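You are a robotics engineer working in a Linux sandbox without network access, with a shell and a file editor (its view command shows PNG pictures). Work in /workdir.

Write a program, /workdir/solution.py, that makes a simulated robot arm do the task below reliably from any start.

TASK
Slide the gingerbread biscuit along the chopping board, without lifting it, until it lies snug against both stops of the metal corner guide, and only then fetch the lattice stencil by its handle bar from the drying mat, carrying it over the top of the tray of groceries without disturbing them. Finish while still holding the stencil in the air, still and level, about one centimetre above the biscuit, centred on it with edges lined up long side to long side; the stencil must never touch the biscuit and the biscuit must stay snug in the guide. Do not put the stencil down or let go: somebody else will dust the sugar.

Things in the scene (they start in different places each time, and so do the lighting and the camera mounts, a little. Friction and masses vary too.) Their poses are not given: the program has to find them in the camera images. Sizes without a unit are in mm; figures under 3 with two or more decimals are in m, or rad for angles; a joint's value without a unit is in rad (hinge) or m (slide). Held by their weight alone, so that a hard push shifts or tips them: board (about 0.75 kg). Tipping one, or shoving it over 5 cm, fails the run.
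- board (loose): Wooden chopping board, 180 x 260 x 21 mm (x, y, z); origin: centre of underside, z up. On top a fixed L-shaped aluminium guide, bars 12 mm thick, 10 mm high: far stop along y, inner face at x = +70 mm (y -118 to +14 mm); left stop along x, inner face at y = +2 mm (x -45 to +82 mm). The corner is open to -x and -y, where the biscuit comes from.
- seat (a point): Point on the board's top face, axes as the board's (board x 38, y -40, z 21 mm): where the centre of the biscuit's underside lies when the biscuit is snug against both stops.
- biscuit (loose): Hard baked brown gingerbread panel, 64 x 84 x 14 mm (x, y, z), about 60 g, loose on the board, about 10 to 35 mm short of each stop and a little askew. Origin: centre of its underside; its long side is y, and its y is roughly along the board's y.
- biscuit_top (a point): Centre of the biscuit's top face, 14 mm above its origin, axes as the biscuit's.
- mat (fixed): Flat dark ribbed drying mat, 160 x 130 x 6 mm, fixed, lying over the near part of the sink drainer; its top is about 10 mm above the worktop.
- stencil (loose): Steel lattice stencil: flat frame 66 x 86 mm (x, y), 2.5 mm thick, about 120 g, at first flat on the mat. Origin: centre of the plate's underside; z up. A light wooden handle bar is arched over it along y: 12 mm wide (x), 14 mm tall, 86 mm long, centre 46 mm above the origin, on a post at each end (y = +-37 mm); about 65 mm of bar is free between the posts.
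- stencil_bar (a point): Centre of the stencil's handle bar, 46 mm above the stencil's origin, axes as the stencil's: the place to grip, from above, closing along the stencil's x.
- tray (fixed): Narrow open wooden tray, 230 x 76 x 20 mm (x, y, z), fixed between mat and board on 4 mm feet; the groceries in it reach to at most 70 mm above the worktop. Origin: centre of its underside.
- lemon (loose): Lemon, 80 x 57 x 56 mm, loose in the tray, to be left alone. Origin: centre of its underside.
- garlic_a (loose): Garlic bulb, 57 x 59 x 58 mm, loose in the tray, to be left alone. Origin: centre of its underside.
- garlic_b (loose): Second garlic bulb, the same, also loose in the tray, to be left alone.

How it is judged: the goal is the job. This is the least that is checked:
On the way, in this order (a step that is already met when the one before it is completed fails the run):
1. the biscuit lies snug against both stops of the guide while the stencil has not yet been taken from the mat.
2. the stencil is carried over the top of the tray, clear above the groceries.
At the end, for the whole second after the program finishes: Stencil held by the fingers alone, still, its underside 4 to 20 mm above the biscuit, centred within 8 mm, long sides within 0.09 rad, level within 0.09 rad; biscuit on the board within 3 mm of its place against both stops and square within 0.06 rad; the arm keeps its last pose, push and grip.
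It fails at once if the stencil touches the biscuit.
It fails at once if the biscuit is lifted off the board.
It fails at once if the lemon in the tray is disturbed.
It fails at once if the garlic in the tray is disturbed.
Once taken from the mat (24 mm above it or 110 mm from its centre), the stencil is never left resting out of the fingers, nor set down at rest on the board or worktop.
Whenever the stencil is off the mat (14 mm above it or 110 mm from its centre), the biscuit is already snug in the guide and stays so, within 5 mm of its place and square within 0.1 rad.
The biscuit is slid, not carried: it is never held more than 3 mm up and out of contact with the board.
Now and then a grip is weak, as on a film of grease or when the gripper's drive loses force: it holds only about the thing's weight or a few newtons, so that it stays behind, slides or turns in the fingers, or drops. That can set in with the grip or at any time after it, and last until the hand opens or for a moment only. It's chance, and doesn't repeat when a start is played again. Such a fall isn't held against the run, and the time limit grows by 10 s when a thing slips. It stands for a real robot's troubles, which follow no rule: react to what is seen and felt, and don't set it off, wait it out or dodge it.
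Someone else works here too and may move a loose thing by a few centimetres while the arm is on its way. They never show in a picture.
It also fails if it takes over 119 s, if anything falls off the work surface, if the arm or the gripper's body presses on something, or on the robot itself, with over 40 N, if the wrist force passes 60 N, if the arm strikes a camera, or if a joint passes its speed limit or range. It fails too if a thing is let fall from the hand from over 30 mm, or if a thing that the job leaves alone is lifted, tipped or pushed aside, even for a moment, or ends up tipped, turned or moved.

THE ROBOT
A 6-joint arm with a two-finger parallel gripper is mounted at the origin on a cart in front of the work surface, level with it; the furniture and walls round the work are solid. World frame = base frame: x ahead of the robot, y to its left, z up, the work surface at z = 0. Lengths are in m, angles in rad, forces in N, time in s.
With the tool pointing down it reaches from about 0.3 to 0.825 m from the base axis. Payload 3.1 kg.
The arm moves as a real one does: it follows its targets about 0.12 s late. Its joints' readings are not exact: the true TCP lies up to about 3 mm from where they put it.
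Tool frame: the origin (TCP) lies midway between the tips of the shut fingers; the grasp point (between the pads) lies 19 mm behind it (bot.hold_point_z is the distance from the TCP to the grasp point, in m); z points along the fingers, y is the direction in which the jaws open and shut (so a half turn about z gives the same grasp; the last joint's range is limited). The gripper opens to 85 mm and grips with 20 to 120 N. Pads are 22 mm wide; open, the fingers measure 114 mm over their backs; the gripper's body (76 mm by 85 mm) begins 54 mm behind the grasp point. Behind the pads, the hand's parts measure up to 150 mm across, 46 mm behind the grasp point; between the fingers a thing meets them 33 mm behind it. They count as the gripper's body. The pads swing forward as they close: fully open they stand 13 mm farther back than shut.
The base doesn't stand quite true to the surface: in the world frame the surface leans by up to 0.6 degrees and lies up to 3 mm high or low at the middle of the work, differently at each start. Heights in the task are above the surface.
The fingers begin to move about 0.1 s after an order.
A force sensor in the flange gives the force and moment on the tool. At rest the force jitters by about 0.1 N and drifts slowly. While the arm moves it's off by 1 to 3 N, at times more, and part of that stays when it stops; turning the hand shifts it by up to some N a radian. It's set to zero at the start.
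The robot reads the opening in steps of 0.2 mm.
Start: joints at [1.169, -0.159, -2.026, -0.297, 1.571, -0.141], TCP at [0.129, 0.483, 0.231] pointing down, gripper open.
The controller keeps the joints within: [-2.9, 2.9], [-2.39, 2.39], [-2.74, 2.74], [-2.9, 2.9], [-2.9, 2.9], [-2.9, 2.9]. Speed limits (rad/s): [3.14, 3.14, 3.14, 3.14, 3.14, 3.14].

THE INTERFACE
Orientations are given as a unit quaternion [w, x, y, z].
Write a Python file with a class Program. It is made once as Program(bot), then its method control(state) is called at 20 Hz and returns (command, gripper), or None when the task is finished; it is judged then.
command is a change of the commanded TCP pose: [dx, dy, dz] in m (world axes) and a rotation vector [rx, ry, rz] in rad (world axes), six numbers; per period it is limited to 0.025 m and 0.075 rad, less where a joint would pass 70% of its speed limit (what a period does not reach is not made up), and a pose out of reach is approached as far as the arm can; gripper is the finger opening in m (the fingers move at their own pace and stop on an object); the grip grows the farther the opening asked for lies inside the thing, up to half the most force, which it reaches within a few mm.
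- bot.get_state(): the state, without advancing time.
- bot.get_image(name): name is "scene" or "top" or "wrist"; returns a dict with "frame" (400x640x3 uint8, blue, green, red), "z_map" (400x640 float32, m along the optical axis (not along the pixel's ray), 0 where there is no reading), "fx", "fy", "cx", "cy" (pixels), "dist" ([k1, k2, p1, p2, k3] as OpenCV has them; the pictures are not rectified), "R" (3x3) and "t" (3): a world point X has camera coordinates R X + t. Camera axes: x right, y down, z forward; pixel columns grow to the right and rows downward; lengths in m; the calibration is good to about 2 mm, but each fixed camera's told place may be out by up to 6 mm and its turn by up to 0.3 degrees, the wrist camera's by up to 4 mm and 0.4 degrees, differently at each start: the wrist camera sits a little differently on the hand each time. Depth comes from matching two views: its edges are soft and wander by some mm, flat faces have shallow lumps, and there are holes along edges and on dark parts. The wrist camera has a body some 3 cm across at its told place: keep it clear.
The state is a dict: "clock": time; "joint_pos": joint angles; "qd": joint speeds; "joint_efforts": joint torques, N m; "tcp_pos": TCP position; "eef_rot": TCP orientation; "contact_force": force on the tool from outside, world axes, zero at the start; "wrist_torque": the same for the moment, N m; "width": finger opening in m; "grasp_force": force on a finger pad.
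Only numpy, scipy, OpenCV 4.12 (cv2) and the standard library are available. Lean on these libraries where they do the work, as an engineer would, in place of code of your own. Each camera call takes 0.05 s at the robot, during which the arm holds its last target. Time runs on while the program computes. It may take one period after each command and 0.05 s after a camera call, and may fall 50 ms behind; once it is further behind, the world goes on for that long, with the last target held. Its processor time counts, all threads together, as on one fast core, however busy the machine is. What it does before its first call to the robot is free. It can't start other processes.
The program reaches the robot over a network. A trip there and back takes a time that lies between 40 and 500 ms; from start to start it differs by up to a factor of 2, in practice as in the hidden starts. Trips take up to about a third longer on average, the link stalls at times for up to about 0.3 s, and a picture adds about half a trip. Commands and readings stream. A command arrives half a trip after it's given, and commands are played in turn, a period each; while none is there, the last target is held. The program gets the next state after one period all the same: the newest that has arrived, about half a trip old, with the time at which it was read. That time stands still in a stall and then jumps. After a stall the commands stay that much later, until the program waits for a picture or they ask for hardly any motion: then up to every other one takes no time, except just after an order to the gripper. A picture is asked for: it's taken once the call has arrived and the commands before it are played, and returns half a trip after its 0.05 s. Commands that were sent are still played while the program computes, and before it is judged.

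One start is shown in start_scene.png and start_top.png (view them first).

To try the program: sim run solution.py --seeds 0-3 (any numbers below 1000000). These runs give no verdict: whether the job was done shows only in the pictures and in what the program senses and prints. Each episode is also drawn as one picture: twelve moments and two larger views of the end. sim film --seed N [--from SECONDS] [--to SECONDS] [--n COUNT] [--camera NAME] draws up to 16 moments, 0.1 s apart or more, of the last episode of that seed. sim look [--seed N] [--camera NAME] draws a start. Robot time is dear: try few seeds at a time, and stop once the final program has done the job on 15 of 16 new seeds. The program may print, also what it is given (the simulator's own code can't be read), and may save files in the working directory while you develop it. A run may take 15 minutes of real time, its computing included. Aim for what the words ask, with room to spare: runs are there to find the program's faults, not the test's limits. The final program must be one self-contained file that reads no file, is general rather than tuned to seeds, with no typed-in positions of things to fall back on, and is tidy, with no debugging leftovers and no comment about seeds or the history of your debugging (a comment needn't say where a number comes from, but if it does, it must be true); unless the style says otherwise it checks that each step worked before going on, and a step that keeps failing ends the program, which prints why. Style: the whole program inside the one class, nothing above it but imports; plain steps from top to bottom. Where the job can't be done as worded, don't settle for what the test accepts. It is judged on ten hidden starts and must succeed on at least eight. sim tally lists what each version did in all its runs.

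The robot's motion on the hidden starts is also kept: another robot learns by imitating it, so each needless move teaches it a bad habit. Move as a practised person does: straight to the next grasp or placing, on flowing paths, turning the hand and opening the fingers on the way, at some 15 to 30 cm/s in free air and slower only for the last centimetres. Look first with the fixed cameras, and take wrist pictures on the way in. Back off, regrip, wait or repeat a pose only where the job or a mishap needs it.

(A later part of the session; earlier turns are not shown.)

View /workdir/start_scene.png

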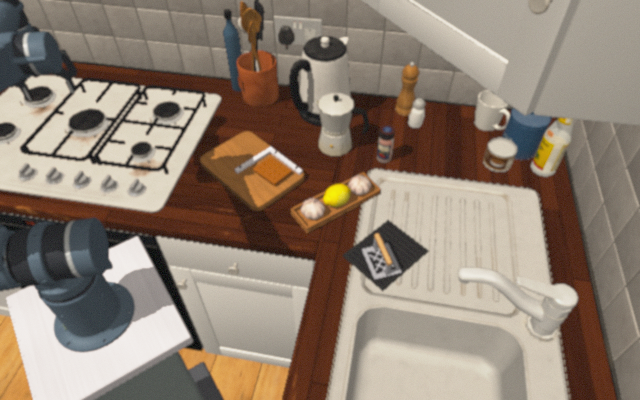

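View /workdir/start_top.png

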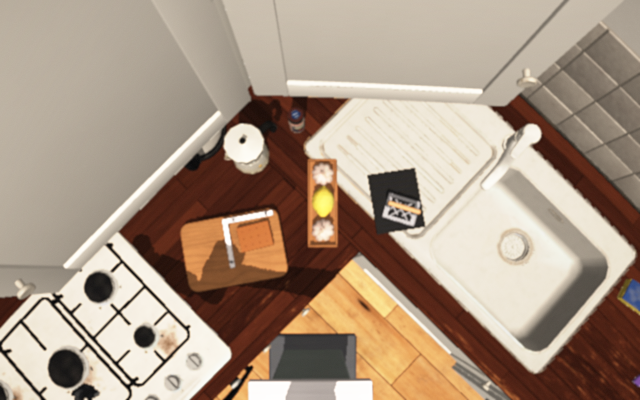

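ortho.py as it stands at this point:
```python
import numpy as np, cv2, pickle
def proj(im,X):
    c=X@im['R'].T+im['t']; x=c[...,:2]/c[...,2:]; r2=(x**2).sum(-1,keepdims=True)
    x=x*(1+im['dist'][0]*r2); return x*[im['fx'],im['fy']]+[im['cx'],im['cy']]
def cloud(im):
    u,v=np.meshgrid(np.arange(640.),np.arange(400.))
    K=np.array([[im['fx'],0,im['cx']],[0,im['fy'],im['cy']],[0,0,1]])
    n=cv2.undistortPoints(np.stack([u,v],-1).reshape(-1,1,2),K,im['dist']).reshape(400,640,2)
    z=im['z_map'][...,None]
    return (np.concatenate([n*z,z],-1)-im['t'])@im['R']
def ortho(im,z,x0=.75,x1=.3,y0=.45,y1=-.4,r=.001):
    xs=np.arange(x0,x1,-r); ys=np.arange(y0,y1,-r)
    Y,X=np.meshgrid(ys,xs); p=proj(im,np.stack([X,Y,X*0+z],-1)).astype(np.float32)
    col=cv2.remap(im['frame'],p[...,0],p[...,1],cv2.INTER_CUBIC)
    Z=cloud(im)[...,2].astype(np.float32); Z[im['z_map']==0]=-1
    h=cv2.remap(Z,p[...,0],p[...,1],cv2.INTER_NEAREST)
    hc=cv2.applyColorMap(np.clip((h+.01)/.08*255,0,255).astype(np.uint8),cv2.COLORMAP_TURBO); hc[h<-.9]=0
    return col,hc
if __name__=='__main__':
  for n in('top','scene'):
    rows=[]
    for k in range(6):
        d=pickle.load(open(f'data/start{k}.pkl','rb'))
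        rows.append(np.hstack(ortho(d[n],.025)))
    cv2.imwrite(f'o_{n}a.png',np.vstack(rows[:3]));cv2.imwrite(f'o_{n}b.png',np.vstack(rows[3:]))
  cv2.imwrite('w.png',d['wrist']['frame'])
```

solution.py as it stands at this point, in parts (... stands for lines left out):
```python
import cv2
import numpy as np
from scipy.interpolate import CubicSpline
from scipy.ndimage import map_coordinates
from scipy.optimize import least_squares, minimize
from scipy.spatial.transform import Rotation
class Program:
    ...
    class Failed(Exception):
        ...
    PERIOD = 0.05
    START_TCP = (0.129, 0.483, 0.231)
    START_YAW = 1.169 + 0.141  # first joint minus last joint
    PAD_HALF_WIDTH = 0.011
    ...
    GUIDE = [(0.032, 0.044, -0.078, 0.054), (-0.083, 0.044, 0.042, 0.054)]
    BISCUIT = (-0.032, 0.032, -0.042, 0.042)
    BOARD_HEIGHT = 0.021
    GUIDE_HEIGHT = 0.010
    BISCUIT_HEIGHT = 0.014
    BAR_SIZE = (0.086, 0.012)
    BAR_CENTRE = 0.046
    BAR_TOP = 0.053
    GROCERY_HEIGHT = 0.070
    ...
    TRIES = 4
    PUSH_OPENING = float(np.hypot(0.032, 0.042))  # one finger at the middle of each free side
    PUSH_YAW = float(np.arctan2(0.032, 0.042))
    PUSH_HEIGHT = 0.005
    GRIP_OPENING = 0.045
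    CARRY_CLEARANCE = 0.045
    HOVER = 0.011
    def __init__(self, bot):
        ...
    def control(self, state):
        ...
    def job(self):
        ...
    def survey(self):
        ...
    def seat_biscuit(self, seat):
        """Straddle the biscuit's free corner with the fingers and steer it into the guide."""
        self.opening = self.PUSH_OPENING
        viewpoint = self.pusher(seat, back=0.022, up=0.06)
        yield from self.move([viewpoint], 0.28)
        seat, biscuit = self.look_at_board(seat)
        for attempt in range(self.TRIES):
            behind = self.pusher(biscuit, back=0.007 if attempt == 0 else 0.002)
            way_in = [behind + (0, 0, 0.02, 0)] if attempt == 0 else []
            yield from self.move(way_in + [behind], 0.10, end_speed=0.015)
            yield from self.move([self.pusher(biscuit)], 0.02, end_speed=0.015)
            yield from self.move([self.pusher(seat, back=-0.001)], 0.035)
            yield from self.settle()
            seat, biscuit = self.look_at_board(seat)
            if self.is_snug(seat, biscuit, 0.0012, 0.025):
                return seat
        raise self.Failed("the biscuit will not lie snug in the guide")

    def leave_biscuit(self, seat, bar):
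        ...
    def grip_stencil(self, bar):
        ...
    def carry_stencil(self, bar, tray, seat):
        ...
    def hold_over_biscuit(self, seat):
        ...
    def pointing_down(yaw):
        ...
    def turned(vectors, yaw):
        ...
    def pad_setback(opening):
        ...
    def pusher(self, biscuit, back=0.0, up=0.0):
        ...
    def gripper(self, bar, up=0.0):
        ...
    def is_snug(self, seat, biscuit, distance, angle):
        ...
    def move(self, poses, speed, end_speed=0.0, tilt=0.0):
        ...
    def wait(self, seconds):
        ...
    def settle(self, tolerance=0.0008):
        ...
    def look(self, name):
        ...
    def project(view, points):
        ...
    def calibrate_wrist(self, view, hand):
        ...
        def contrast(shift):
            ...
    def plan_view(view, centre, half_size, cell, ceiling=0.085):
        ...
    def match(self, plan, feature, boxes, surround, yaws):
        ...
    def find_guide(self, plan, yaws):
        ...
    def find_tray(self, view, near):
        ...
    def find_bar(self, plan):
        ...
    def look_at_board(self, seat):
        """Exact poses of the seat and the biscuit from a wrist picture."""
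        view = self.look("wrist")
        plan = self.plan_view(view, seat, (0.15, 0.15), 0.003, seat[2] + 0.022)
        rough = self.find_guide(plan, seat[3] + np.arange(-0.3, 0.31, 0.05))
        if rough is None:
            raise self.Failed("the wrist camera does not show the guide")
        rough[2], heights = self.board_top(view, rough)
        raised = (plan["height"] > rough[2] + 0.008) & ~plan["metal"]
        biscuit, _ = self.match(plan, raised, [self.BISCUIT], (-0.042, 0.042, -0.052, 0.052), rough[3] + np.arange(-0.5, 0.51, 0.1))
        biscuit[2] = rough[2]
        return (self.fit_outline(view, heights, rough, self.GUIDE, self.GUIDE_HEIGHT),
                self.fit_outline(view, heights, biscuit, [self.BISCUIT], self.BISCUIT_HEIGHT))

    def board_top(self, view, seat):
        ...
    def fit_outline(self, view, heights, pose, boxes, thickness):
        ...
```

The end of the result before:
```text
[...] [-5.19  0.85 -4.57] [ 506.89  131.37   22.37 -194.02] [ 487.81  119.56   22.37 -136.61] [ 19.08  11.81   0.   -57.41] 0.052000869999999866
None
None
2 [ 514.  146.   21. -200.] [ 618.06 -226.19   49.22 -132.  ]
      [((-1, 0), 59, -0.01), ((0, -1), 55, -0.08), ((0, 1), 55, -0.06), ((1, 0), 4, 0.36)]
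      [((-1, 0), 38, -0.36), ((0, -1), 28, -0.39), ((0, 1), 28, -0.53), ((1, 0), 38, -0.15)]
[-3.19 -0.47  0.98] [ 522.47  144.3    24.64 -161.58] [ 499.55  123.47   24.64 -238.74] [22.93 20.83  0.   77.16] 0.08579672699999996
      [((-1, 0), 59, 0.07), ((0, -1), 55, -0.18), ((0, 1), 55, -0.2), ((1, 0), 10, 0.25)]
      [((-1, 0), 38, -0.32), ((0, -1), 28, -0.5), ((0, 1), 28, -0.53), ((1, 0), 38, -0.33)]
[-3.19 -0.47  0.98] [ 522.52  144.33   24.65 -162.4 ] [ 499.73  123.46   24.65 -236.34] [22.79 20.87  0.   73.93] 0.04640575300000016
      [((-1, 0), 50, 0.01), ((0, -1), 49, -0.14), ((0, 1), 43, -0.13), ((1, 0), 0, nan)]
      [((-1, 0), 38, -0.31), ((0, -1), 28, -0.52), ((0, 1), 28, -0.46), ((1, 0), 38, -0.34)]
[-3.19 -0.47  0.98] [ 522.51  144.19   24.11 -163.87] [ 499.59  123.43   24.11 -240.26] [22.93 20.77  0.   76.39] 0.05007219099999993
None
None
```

```bash
cd /workdir; python3 - <<'E'
s=open('solution.py').read()
s=s.replace("yield from self.move([viewpoint], 0.28)\n","yield from self.move([viewpoint], 0.28)\n        yield from self.wait(0.15)\n")
s=s.replace("self.fit_outline(view, heights, biscuit, [self.BISCUIT],","self.fit_outline(view, heights, biscuit, [np.add(self.BISCUIT, 0.0004 * np.array([1, -1, 1, -1]))],")
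open('solution.py','w').write(s)
E
cat > wrap.txt <<'E'

import pickle, os, time, sys
np.set_printoptions(precision=1,suppress=True,linewidth=170)
_P=Program
class Program(_P):
    def __init__(s,bot):
        s.log=[];s.pics=[];s.tag=os.urandom(3).hex();print('tag',s.tag)
        super().__init__(bot)
    def save(s): pickle.dump((s.log,s.pics),open(f'/workdir/data/r_{s.tag}.pkl','wb'))
    def control(s,st):
        try: r=super().control(st)
        except Exception:
            s.save(); raise
        s.log.append((st,s.position.copy(),s.rotation.as_quat(),s.opening))
        if r is None: s.save()
        return r
    def look(s,n):
        v=super().look(n); s.pics.append((n,{k:x for k,x in v.items() if k!='points'},s.state,s.camera_shift)); return v
    def look_at_board(s,*a,**k):
        r=super().look_at_board(*a,**k); seat,b=r
        if b is not None and seat is not None:
            print('%.1f'%s.state['clock'],'seat',seat*1e3,'gap',s.turned(seat[:2]-b[:2],-seat[3])*1e3,'%.0f mrad'%((b[3]-seat[3])*1e3),'hand-contact',s.turned(s.state['tcp_pos'][:2]-s.pusher(b)[:2],-b[3])*1e3,'shift',s.camera_shift*1e3,'F',s.state['contact_force'])
        return r
E
cat solution.py wrap.txt > dev.py; sim run dev.py --seeds 0-2
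```

```text
seed 0: ran (20.37 s, 0.15 s of it while the program computed)
  peaks (forces smoothed over 0.04 s; joint_speed as a share of its limit): {'wrist_N': 4.05, 'joint_speed': 0.32}
  printed:
    numpy/_core/fromnumeric.py:3860: RuntimeWarning: Mean of empty slice.
      return _methods._mean(a, axis=axis, dtype=dtype,
    numpy/_core/_methods.py:144: RuntimeWarning: invalid value encountered in divide
      ret = ret.dtype.type(ret / rcount)
    tag abdc4d
    3.5 seat [ 507.   131.6   23.7 -193. ] gap [16.5 15.1] 57 mrad hand-contact [-9.1 -3.8] shift [-5.5  0.9 -3.2] F [ 6.6 -4.7  0.2]
    7.0 seat [ 509.4  133.    23.5 -183.7] gap [ 0.4 -0. ] 2 mrad hand-contact [-1.  -0.6] shift [-5.5  0.9 -3.2] F [ 5.9 -6.5 -0.1]
    Done: the stencil is held above the seated biscuit.
seed 1: ran (21.22 s, 0.16 s of it while the program computed)
  peaks (forces smoothed over 0.04 s; joint_speed as a share of its limit): {'wrist_N': 4.24, 'joint_speed': 0.34}
  printed:
    numpy/_core/fromnumeric.py:3860: RuntimeWarning: Mean of empty slice.
      return _methods._mean(a, axis=axis, dtype=dtype,
    numpy/_core/_methods.py:144: RuntimeWarning: invalid value encountered in divide
      ret = ret.dtype.type(ret / rcount)
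    tag cdf9da
    3.5 seat [517.2 180.3  20.7 179.6] gap [23.4 23.8] -22 mrad hand-contact [-3.   9.5] shift [-5.7 -3.6 -2.8] F [-3.1 -1.5  0.3]
    7.9 seat [520.  182.4  20.4 191.9] gap [ 0.4 -0.6] 1 mrad hand-contact [-2.2 -0.8] shift [-5.7 -3.6 -2.8] F [-3.7 -3.5 -0.1]
    Done: the stencil is held above the seated biscuit.
seed 2: ran (18.79 s, 0.14 s of it while the program computed)
  peaks (forces smoothed over 0.04 s; joint_speed as a share of its limit): {'wrist_N': 3.58, 'joint_speed': 0.45}
  printed:
    numpy/_core/fromnumeric.py:3860: RuntimeWarning: Mean of empty slice.
      return _methods._mean(a, axis=axis, dtype=dtype,
    numpy/_core/_methods.py:144: RuntimeWarning: invalid value encountered in divide
      ret = ret.dtype.type(ret / rcount)
    tag b3412e
    3.2 seat [ 492.1  133.1   20.6 -166.1] gap [19.3 18.1] -108 mrad hand-contact [ 0.4 -5.1] shift [-6.7  0.1 -1.8] F [-1.5 -1.5  0.1]
    6.5 seat [ 494.7  135.    20.3 -154.9] gap [-0.1 -0.3] 4 mrad hand-contact [-2.  -1.2] shift [-6.7  0.1 -1.8] F [-3.4 -2.3  0.3]
    Done: the stencil is held above the seated biscuit.
seed 0 drawn, picture: /workdir/pics/film_12_0.png
seed 1 drawn, picture: /workdir/pics/film_12_1.png
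seed 2 drawn, picture: /workdir/pics/film_12_2.png
3 run
```

View /workdir/pics/film_12_0.png

```bash
cd /workdir; cat > show.py <<'E'
import sys
from ortho import *
np.set_printoptions(precision=1,suppress=True,linewidth=170)
log,pics=pickle.load(open(f'data/r_{sys.argv[1]}.pkl','rb'))
rows=[]
for n,v,st,sh in pics:
    if n!='wrist': continue
    Z=cloud(v)[...,2]; z0=0 if st['width']>.02 else st['tcp_pos'][2]-.05
    hc=cv2.applyColorMap(np.clip((Z-z0)/.08*255,0,255).astype(np.uint8),cv2.COLORMAP_TURBO); hc[v['z_map']==0]=0
    f=v['frame'].copy(); cv2.putText(f,'%.1f'%st['clock'],(5,20),0,.7,(0,255,0),2)
    rows.append(np.hstack([f,hc]))
a=int(sys.argv[2]) if len(sys.argv)>2 else 0
cv2.imwrite('w.png',np.vstack(rows[a:a+5]))
if len(sys.argv)>3:
  for st,p,q,w in log[::2]:
    if float(sys.argv[3])<st['clock']<float(sys.argv[4]): print('%.2f'%st['clock'],p*1e3,(st['tcp_pos']-p)*1e3,st['contact_force'],st['wrist_torque']*100,'%.1f %.1f %.1f'%(w*1e3,st['width']*1e3,st['grasp_force']))
E
python3 show.py abdc4d 1 3 21
```

View /workdir/w.png

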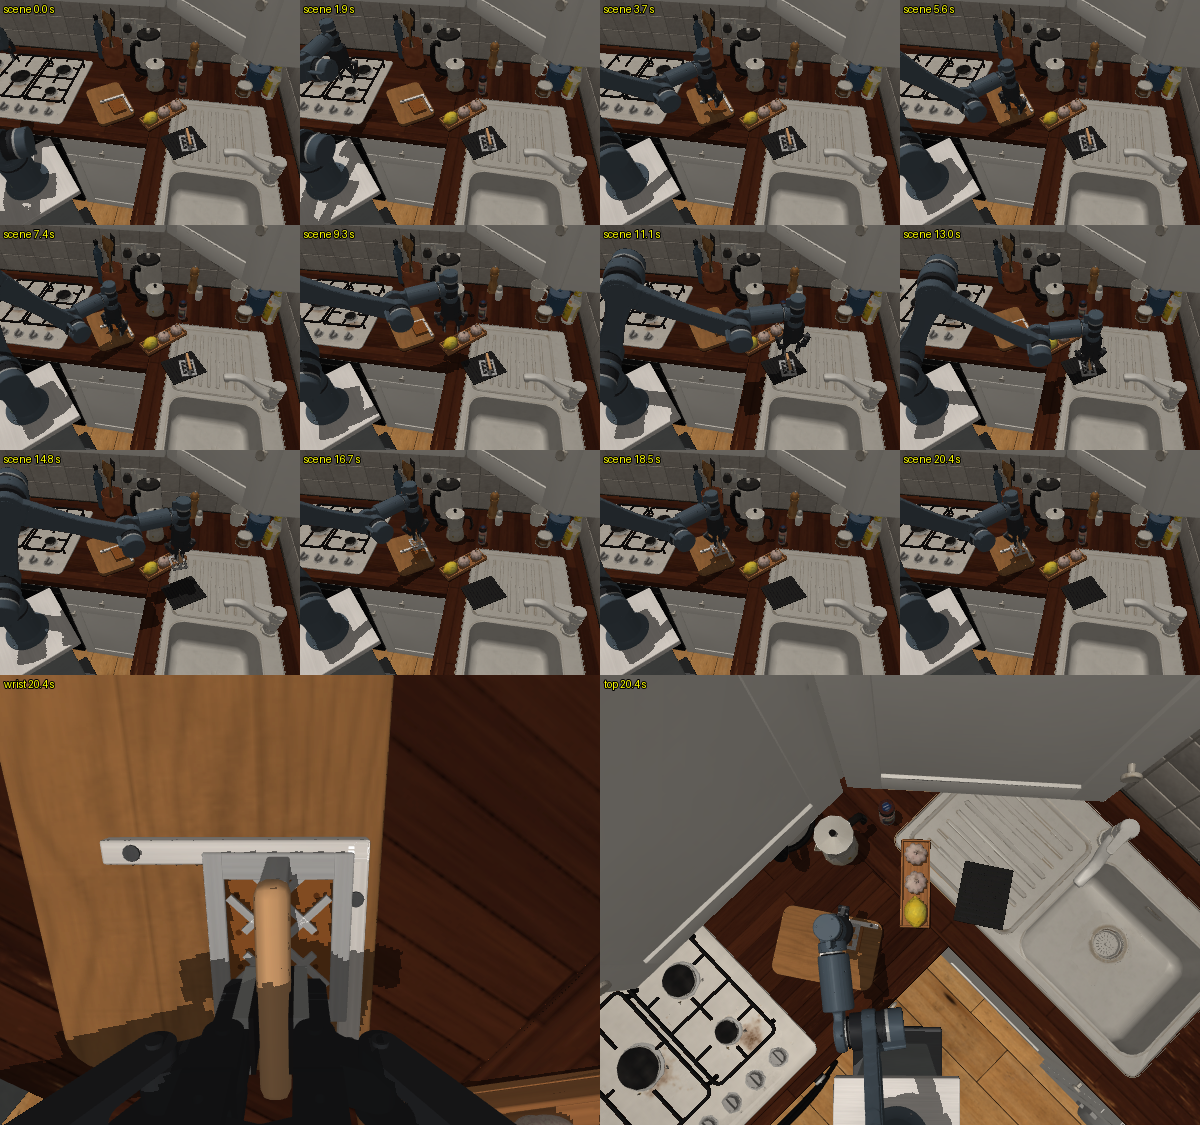

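```text
3.73 [450.5  94.1  79.4] [-0.1 -0.5  3.4] [ 6.  -4.8  0.1] [-16.  -22.   -4.7] 52.8 52.8 0.0
3.82 [450.7  93.3  73.9] [-0.3  0.3  8.8] [ 6.7 -4.5  0.2] [-16.8 -21.8  -4.8] 52.8 52.8 0.0
3.90 [451.1  92.2  65.7] [-0.8  1.8 17. ] [ 6.6 -5.  -0.2] [-15.9 -22.4  -4.4] 52.8 52.8 0.0
4.03 [451.4  90.9  56.2] [-1.2  3.4 26.5] [ 6.4 -4.6  0.1] [-16.6 -21.5  -5.3] 52.8 52.8 0.0
4.08 [451.7  90.   46.7] [-1.5  4.4 35.9] [ 6.5 -4.7  0.5] [-16.  -21.7  -5.2] 52.8 52.8 0.0
4.17 [451.8  89.6  37.4] [-0.8  4.9 44.7] [ 6.3 -5.2  0.3] [-16.5 -21.3  -5.8] 52.8 52.8 0.0
4.33 [451.8  89.7  30.4] [ 0.9  5.  49.1] [ 6.3 -4.7  0.2] [-15.7 -22.   -5.7] 52.8 52.8 0.0
4.38 [451.8  89.9  26.2] [ 1.9  5.  52.3] [ 6.7 -4.2  1.2] [-16.8 -23.9  -5.3] 52.8 52.8 0.0
4.50 [452.4  90.4  25.2] [ 0.2  4.3 43.2] [ 6.9 -4.4 -0.1] [-16.2 -21.8  -5.5] 52.8 52.8 0.0
4.60 [453.8  91.5  25.2] [-1.1  2.3 33.9] [ 7.3 -3.9  0.4] [-16.5 -22.   -5.7] 52.8 52.8 0.0
4.71 [455.3  92.6  25.2] [-2.3  0.2 23.5] [ 6.3 -5.   0.9] [-15.1 -22.4  -5.4] 52.8 52.8 0.0
4.81 [456.8  93.7  25.2] [-3.9 -1.4 14.3] [ 6.2 -5.  -0.1] [-14.9 -21.5  -4.6] 52.8 52.8 0.0
4.87 [458.3  94.9  25.2] [-5.4 -2.5  9.8] [ 6.8 -4.6  0.4] [-14.7 -21.9  -5. ] 52.8 52.8 0.0
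4.94 [459.6  95.9  25.2] [-7.1 -3.8  5.3] [ 7.1 -3.9  0.6] [-15.  -21.2  -5. ] 52.8 52.8 0.0
5.12 [461.3  97.1  25.2] [-9.2 -5.5  0.2] [ 5.5 -4.2 -0. ] [-15.  -21.8  -5.2] 52.8 52.8 0.0
5.17 [463.7  98.9  25.2] [-12.   -7.4  -0.6] [ 6.  -5.4 -0.2] [-16.3 -22.4  -4.3] 52.8 52.8 0.0
5.31 [466.5 101.   25.2] [-13.3  -9.3  -1.1] [ 6.7 -4.7 -0.6] [-14.5 -22.8  -4.4] 52.8 52.8 0.0
5.39 [469.3 103.1  25.2] [-13.5 -11.   -0.2] [ 6.1 -3.9 -0.2] [-16.4 -21.6  -5.6] 52.8 52.8 0.0
5.43 [472.1 105.2  25.2] [-15.3 -12.5   0.1] [ 6.3 -4.2 -0.1] [-16.9 -21.8  -4.4] 52.8 52.8 0.0
5.61 [474.9 107.2  25.2] [-15.  -12.    0.5] [ 6.3 -4.1  0.4] [-17. -18.  -4.] 52.8 52.8 0.0
5.73 [476.9 108.8  25.2] [-15.  -11.5   0.4] [ 6.9 -5.   1.3] [-18.2 -19.8  -4.3] 52.8 52.8 0.1
5.79 [478.2 109.7  25.2] [-14.8 -11.2   0.4] [ 6.5 -5.3  0.9] [-17.4 -19.1  -5.2] 52.8 52.8 0.1
5.87 [478.6 110.   25.2] [-13.3  -9.9   0.4] [ 6.5 -5.1  0.5] [-17.4 -20.6  -5. ] 52.8 52.8 0.1
6.03 [478.6 110.   25.2] [-8.7 -6.3  0.3] [ 6.6 -4.6  0.4] [-18.6 -20.1  -5.1] 52.8 52.8 0.1
6.12 [478.6 110.   25.2] [-6.2 -4.4  0.3] [ 6.3 -4.6  0.3] [-18.9 -19.4  -5.2] 52.8 52.8 0.1
6.19 [478.6 110.   25.2] [-4.4 -3.1  0.3] [ 6.4 -5.3  0.2] [-19.3 -20.4  -6.3] 52.8 52.8 0.1
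6.29 [478.6 110.   25.2] [-2.4 -1.8  0.1] [ 5.2 -6.6  0.5] [-37.5  -2.9  -1.8] 52.8 52.8 0.8
6.41 [478.6 110.   25.2] [-0.9 -0.9  0.1] [ 5.5 -5.9  0.3] [-39.8   1.4  -1. ] 52.8 52.8 0.7
7.17 [478.4 109.8  25.8] [ 0.1  0.2 -0.3] [ 5.7 -6.  -0.5] [-45.7  -9.6  -3.7] 52.8 52.8 0.8
7.24 [477.7 109.2  27.6] [ 0.8  0.8 -2.2] [ 6.1 -6.2 -0.3] [-48.2 -10.3  -3.2] 52.8 52.8 0.8
7.32 [476.5 108.3  30.7] [ 2.   1.7 -5.2] [ 5.9 -6.4 -0.3] [-47.  -11.2  -5.1] 52.8 52.8 0.9
7.49 [475.  107.   34.8] [ 3.5  3.  -9.4] [ 6.  -6.3 -0.3] [-48.7 -11.3  -4.1] 52.8 52.8 0.9
7.59 [473.8 107.3  40. ] [  4.8   2.8 -14.6] [ 6.  -6.4 -0.3] [-47.2 -12.2  -4.1] 45.0 52.8 0.9
7.67 [472.5 110.1  50.4] [  5.8  -0.1 -25.2] [ 6.7 -5.8  0.1] [-40.7 -28.   -7.5] 45.0 52.8 0.7
7.79 [471.3 112.7  66.9] [  6.6  -2.6 -39.8] [ 6.9 -4.8 -0.5] [-30.6 -20.   -5.7] 45.0 52.8 0.5
7.89 [473.7 107.4  88.4] [  4.6   2.6 -57.1] [ 7.5 -5.1  0.2] [-33.1 -21.4  -8.1] 45.0 52.8 0.4
7.98 [481.8  89.6 104.9] [ -4.9  19.7 -69.9] [ 6.3 -4.8 -0.3] [-16.5 -22.4  -5.6] 45.0 52.8 0.0
8.07 [491.4  68.3 115.6] [-16.2  40.4 -76.7] [ 7.2 -3.6 -0.1] [-14.8 -25.2  -6.3] 45.0 50.3 0.0
8.18 [501.6  46.  123.5] [-28.2  62.6 -78.6] [ 6.4 -3.9 -0.5] [-16.9 -23.3  -6.1] 45.0 45.1 0.0
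8.28 [512.   23.2 129.4] [-42.2  86.6 -74.2] [ 7.2 -4.3 -0.7] [-15.9 -23.1  -5.2] 45.0 45.1 0.0
8.38 [522.5   0.  133.9] [-53.5 111.4 -62.2] [ 6.5 -4.6  1.1] [-15.2 -25.7  -5.8] 45.0 45.1 0.0
8.43 [533.  -23.2 137.2] [-64.4 135.2 -58.3] [ 4.9 -5.4 -0.9] [-16.5 -18.5  -5.2] 45.0 45.1 0.0
8.53 [543.7 -46.6 139.2] [-68.4 147.9 -43. ] [ 6.3 -3.1 -0.4] [-16.2 -22.8  -5.4] 45.0 45.1 0.0
8.68 [554.3 -70.1 140. ] [-65.  143.  -26.4] [ 6.  -4.3 -0.9] [-13.3 -19.3  -5. ] 45.0 45.1 0.0
8.78 [565.  -93.6 139.5] [-65.2 144.5 -16.5] [ 7.9 -2.5  0.2] [-11.7 -16.5  -4.1] 45.0 45.1 0.0
8.88 [ 575.6 -117.   137.5] [-65.5 147.1  -7.6] [ 4.7 -2.7 -1.3] [ -9.5 -17.   -3.3] 45.0 45.1 0.0
8.98 [ 586.2 -140.2  134.2] [-64.5 145.6   0.7] [ 4.2 -2.7  1.8] [ -8.1 -16.1  -2.2] 45.0 45.1 0.0
9.09 [ 596.7 -163.3  129.6] [-63.2 143.7   8.7] [ 2.9 -3.   1.4] [ -6.9 -13.9  -2.6] 45.0 45.1 0.0
9.19 [ 607.1 -186.2  123.9] [-62.6 143.3  16.2] [ 4.2 -2.9  0. ] [ -6.7 -12.3  -2. ] 45.0 45.1 0.0
9.28 [ 616.5 -207.   118.1] [-62.  142.8  22.7] [ 3.8 -1.5  0.2] [ -5.6 -12.2  -2.3] 45.0 45.1 0.0
9.34 [ 623.6 -222.5  113.4] [-62.6 144.7  27.1] [ 4.  -0.4  0.2] [ -3.1 -10.8  -2.6] 45.0 45.1 0.0
9.42 [ 628.3 -232.9  110.2] [-59.1 137.6  29.3] [ 2.9 -0.9  1.6] [-5.3 -9.3 -1.7] 45.0 45.1 0.0
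9.57 [ 630.5 -237.8  108.7] [-44.9 107.8  26.5] [ 3.2 -1.1  0.7] [-2.2 -7.2 -1.7] 45.0 45.1 0.0
9.69 [ 630.8 -238.8  108. ] [-31.7  80.1  21.4] [ 3.  -0.6  0.4] [-2.  -7.7 -1.5] 45.0 45.1 0.0
10.38 [ 630.1 -239.5  105.3] [0.5 1.8 3.8] [ 2.4 -0.7  0.4] [-3.6 -6.4 -0.8] 45.0 45.1 0.0
10.53 [ 628.6 -240.9   99.7] [2.2 2.9 9.2] [ 2.2 -0.5  0.2] [-2.5 -6.1 -0.7] 45.0 45.1 0.0
10.65 [ 626.5 -243.    91.3] [ 4.2  4.6 17.5] [ 2.4 -0.4  0.5] [-2.5 -7.7 -1.4] 45.0 45.1 0.0
10.73 [ 624.4 -245.    81.7] [ 6.4  6.6 27. ] [ 2.2 -0.6 -0.1] [-2.  -8.  -1.5] 45.0 45.1 0.0
10.84 [ 622.8 -246.6   72. ] [ 8.   8.1 36.6] [ 2.4 -0.5  0.3] [-2.1 -6.2 -1.8] 45.0 45.1 0.0
10.94 [ 621.9 -247.5   62.1] [ 8.6  8.7 45.5] [ 2.6 -0.8  0.3] [-3.2 -7.6 -1.2] 45.0 45.1 0.0
11.04 [ 621.8 -247.6   52.4] [ 9.7  7.7 53.9] [ 2.8 -0.8  1.1] [-3.4 -9.9 -1.9] 45.0 45.1 0.0
11.13 [ 622.1 -247.3   44.9] [ 8.6  6.8 55.8] [ 2.2 -1.4  1. ] [-2.7 -8.2  0.3] 45.0 45.1 0.0
11.24 [ 622.3 -247.1   40.5] [ 5.6  6.3 49.1] [ 2.2 -0.   0.2] [-4.  -6.3 -1.4] 45.0 45.1 0.0
11.35 [ 622.4 -247.    39. ] [ 3.3  5.1 39.7] [ 1.8 -0.3  0.6] [ 1.4 -6.7 -1.3] 45.0 45.1 0.0
11.45 [ 622.4 -247.    39. ] [ 1.1  2.1 29.6] [ 2.2 -1.3 -0.8] [-3.8 -6.5 -2.3] 45.0 45.1 0.0
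11.54 [ 622.4 -247.    39. ] [-0.2  0.1 20.4] [ 2.4 -1.6 -0.6] [-4.  -7.5 -1.8] 45.0 45.1 0.0
11.62 [ 622.4 -247.    39. ] [-0.7 -0.4 12.6] [ 1.8 -1.3  1. ] [-3.6 -7.2 -0.9] 45.0 45.1 0.0
11.72 [ 622.4 -247.    39. ] [-0.6 -0.3  6.1] [ 2.3 -1.2  0.3] [-2.4 -9.  -1.5] 45.0 45.1 0.0
11.82 [ 622.4 -247.    39. ] [-0.5 -0.4  1.9] [ 2.3 -1.1 -0. ] [-2.5 -8.1 -0.4] 45.0 45.1 0.0
11.94 [ 622.4 -247.    39. ] [-0.3 -0.5  0.6] [ 2.8 -0.3  0.3] [-3.3 -8.8 -1.4] 45.0 45.1 0.0
12.05 [ 622.4 -247.    39. ] [-0.2 -0.5  0.6] [ 2.3 -0.6  0.2] [-3.2 -7.4 -1.6] 45.0 45.1 0.0
12.12 [ 622.4 -247.    39. ] [-0.2 -0.5  0.6] [ 2.8 -0.8  0.4] [-3.6 -9.  -1.4] 45.0 45.1 0.0
12.22 [ 622.4 -247.    39. ] [-0.2 -0.5  0.6] [ 2.3 -0.2  0.3] [-2.7 -8.7 -1.2] 0.0 45.1 0.0
12.29 [ 622.4 -247.    39. ] [-0.2 -0.5  0.5] [ 2.4 -0.7  0.3] [-3.2 -7.9 -1.5] 0.0 45.1 0.0
12.44 [ 622.4 -247.    39. ] [-0.2 -0.5  0.5] [2.4 0.  0.4] [-0.9 -8.6 -1.4] 0.0 45.1 0.0
12.52 [ 622.4 -247.    39. ] [-0.3 -0.7  0.5] [ 2.8 -0.6 -0.1] [-4.4 -8.1 -1.7] 0.0 45.1 0.0
12.62 [ 622.4 -247.    39. ] [-0.3 -0.6  0.4] [ 2.7 -0.6  0.5] [-2.3 -7.9 -1.7] 0.0 45.1 0.0
12.72 [ 622.4 -247.    39. ] [-0.3 -0.6  0.4] [ 2.5 -0.3  0.4] [-2.7 -9.1 -1.6] 0.0 40.3 0.0
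12.84 [ 622.4 -247.    39. ] [-0.3 -0.6  0.4] [ 2.7 -0.6  0.5] [-2.5 -9.1 -1.5] 0.0 22.9 0.0
12.93 [ 622.4 -247.    39. ] [-0.1 -0.7  0.7] [ 2.1 -0.2 -0.4] [ 0.9 -3.3 -2.1] 0.0 11.0 59.3
13.05 [ 622.4 -247.    39. ] [-0.2 -0.7  0.6] [ 2.  -0.4  1.4] [ 2.3  4.4 -1.1] 0.0 11.0 59.4
13.15 [ 622.4 -247.    39. ] [-0.2 -0.7  0.6] [ 4.3 -1.4  1.8] [-14.7 -33.9  -0.1] 0.0 11.0 59.4
13.25 [ 622.4 -247.3   39.8] [-0.2 -0.4 -0.3] [ 4.  -1.8  1.8] [-21.  -33.   -3.5] 0.0 11.0 59.4
13.32 [ 621.9 -249.    45.2] [ 0.2  1.3 -5.7] [ 4.1 -2.4  1.7] [-23.9 -35.1  -4.6] 0.0 11.0 59.4
13.42 [ 621.1 -252.3   56.4] [  1.    4.7 -16.8] [ 3.5 -2.   1.9] [-25.1 -28.   -3. ] 0.0 11.0 59.4
13.53 [ 620.4 -255.5   73.5] [  1.8   7.9 -33.9] [ 3.8 -1.7  1.8] [-19.3 -32.   -3.1] 0.0 11.0 59.4
13.63 [ 621.  -252.9   92.8] [  1.2   5.3 -53.3] [ 3.8 -1.7  2.1] [-17.2 -32.6  -2.5] 0.0 11.0 59.4
13.75 [ 623.9 -240.9  107.9] [ -1.7  -6.7 -68.3] [ 3.4 -1.9  2. ] [-21.4 -32.4  -3.3] 0.0 11.0 59.4
13.84 [ 627.7 -224.2  117.6] [ -6.1 -23.1 -78. ] [ 4.1 -2.1  2.3] [-20.7 -52.1  -3.3] 0.0 11.0 59.5
13.94 [ 631.4 -206.1  124.4] [-13.1 -39.5 -82.1] [ 1.5 -0.6 -2.8] [-3.7 -7.7 -0.3] 0.0 11.0 59.0
14.05 [ 634.8 -187.4  129.4] [-16.5 -59.9 -71.4] [ 1.8  0.3 -1.8] [ -4.4 -10.2  -2. ] 0.0 11.0 59.0
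14.13 [ 637.8 -168.3  133.3] [-19.6 -81.9 -59.1] [ 2.1 -0.5 -1.5] [-7.  -7.4 -1.7] 0.0 11.0 59.0
14.22 [ 640.2 -148.9  136.3] [ -22.7 -102.7  -45.2] [ 2.7 -0.7 -1.2] [-5.9 -9.  -1.3] 0.0 11.0 59.0
14.32 [ 642.  -129.4  138.6] [ -21.7 -110.6  -33.8] [ 2.4  0.1 -1.4] [-2.5 -9.4 -0.8] 0.0 11.0 59.0
14.44 [ 643.  -109.8  140.3] [ -16.6 -109.7  -23.9] [ 2.3 -0.1 -2.6] [-4.6 -8.7 -0.4] 0.0 11.0 59.0
14.54 [643.2 -90.1 141.5] [ -12.2 -111.6  -18.2] [ 1.9 -1.2 -1.6] [-5.9 -4.1 -0.6] 0.0 11.0 59.0
14.63 [642.3 -70.5 142.2] [  -6.8 -114.4  -12.3] [ 1.7 -1.3 -1.8] [-3.5 -5.7  0. ] 0.0 11.0 59.0
14.73 [640.  -50.9 142.4] [   0.1 -115.2   -6. ] [ 1.7 -1.3 -0.4] [ -5.2 -10.   -0.4] 0.0 11.0 59.0
14.75 [636.  -31.6 142.1] [   4.7 -131.3   -4.8] [ 1.5 -1.2 -0.4] [-4.3 -7.1 -0.3] 0.0 11.0 59.0
14.85 [630.1 -12.8 141.2] [  12.4 -130.3   -1.6] [ 0.4 -0.4 -2.1] [-2.6 -3.3 -0.2] 0.0 11.0 59.0
14.97 [622.5   5.3 139.9] [  20.9 -125.3    0.9] [ 0.3 -0.4 -0.4] [-3.5 -2.2 -0.6] 0.0 11.0 59.0
15.14 [613.1  22.6 138.1] [  30.  -108.1    4.3] [-0.8  0.3 -1.3] [-4.  -1.8 -1. ] 0.0 11.0 59.0
15.22 [602.4  39.  135.8] [  39.5 -109.7    6.5] [ 1.1 -0.1 -1.8] [-2.8 -2.5  0.9] 0.0 11.0 59.0
15.32 [590.5  54.5 133.3] [  47.8 -103.9    8.4] [-1.1  0.2 -2.6] [-0.8  0.7 -0.3] 0.0 11.0 59.0
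15.43 [577.7  69.3 130.5] [ 56.9 -99.4  11.2] [ 1.6  0.1 -0.6] [-2.1 -3.9  0.6] 0.0 11.0 59.0
15.53 [564.3  83.3 127.4] [ 64.7 -94.6  13.7] [-0.4 -0.3 -1.5] [-3.2 -1.8  0. ] 0.0 11.0 59.0
15.62 [550.2  96.8 124.2] [ 71.1 -89.7  15.7] [ 2.   0.3 -0.9] [-1.3 -1.5 -0.7] 0.0 11.0 59.0
15.75 [535.9 109.9 120.9] [ 73.5 -80.4  16.7] [ 1.3 -0.6 -1.4] [-2.2  0.8  0.3] 0.0 11.0 59.0
15.85 [523.  121.3 118. ] [ 75.2 -74.5  17.5] [ 0.2  0.4 -1.4] [-1.   2.4  0.8] 0.0 11.0 59.0
15.95 [514.3 128.8 116. ] [ 71.6 -65.5  17. ] [-0.3  1.1 -1.4] [0.8 2.3 0.7] 0.0 11.0 59.0
16.05 [510.3 132.3 115. ] [ 62.6 -54.5  15.2] [-0.3 -0.9 -1.1] [-0.3  2.3 -0. ] 0.0 11.0 59.0
16.12 [509.4 133.  114.5] [ 54.4 -46.1  13.7] [ 0.5  0.  -0.6] [-1.1  2.7 -0.3] 0.0 11.0 59.0
16.93 [509.4 133.  112.3] [-0.3  1.2  3. ] [-0.3  0.1 -1.3] [-2.4  1.4 -0.3] 0.0 11.0 59.0
16.98 [509.4 133.  107.8] [-0.3  1.2  7.5] [-0.3  0.5 -0.9] [0.  2.8 1.2] 0.0 11.0 59.0
17.06 [509.4 133.  101.1] [-0.3  1.  14.2] [-0.5  0.4 -1. ] [-2.6  2.7  0.5] 0.0 11.0 59.0
17.22 [509.4 133.   93.4] [-0.3  0.9 21.9] [-0.6  0.2 -1.4] [-0.8  2.8 -1.2] 0.0 11.0 59.0
17.31 [509.4 133.   85.9] [-0.1  0.9 29.5] [-1.1  0.3 -1.4] [-1.3  2.2  1. ] 0.0 11.0 59.0
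17.38 [509.4 133.   80.3] [ 0.2  0.9 35.2] [-0.6 -0.  -1.5] [-2.6  3.8 -0.5] 0.0 11.0 59.0
17.47 [509.4 133.   76.9] [ 0.6  1.  38.4] [-0.4 -0.2 -0.7] [-2.2  2.7  0.6] 0.0 11.0 59.0
17.59 [509.4 133.   75.8] [ 0.3  1.  33.6] [-0.9  1.  -1.4] [-1.1  5.2  0.8] 0.0 11.0 59.0
17.70 [509.4 133.   75.8] [ 0.1  0.5 25.4] [-1.7  0.3 -0.9] [0.2 3.8 0.1] 0.0 11.0 59.0
17.82 [509.4 133.   75.8] [-0.1  0.2 15.8] [-0.7 -0.2 -0.9] [-1.1  4.6  0.7] 0.0 11.0 59.0
17.91 [509.4 133.   75.8] [-0.2  0.1  9.2] [-0.7  0.9 -1.7] [-2.   2.7 -0.3] 0.0 11.0 59.0
18.01 [509.4 133.   75.8] [-0.3  0.   4. ] [-1.1  0.5 -1.2] [-0.5  2.5  0.3] 0.0 11.0 59.0
18.07 [509.4 133.   75.8] [-0.2  0.1  2.1] [-0.8  1.  -0.7] [-0.4  3.5 -1.2] 0.0 11.0 59.0
18.23 [509.4 133.   75.8] [-0.   0.1  0.5] [-0.8 -0.1 -1. ] [-0.8  2.7  0.1] 0.0 11.0 59.0
```

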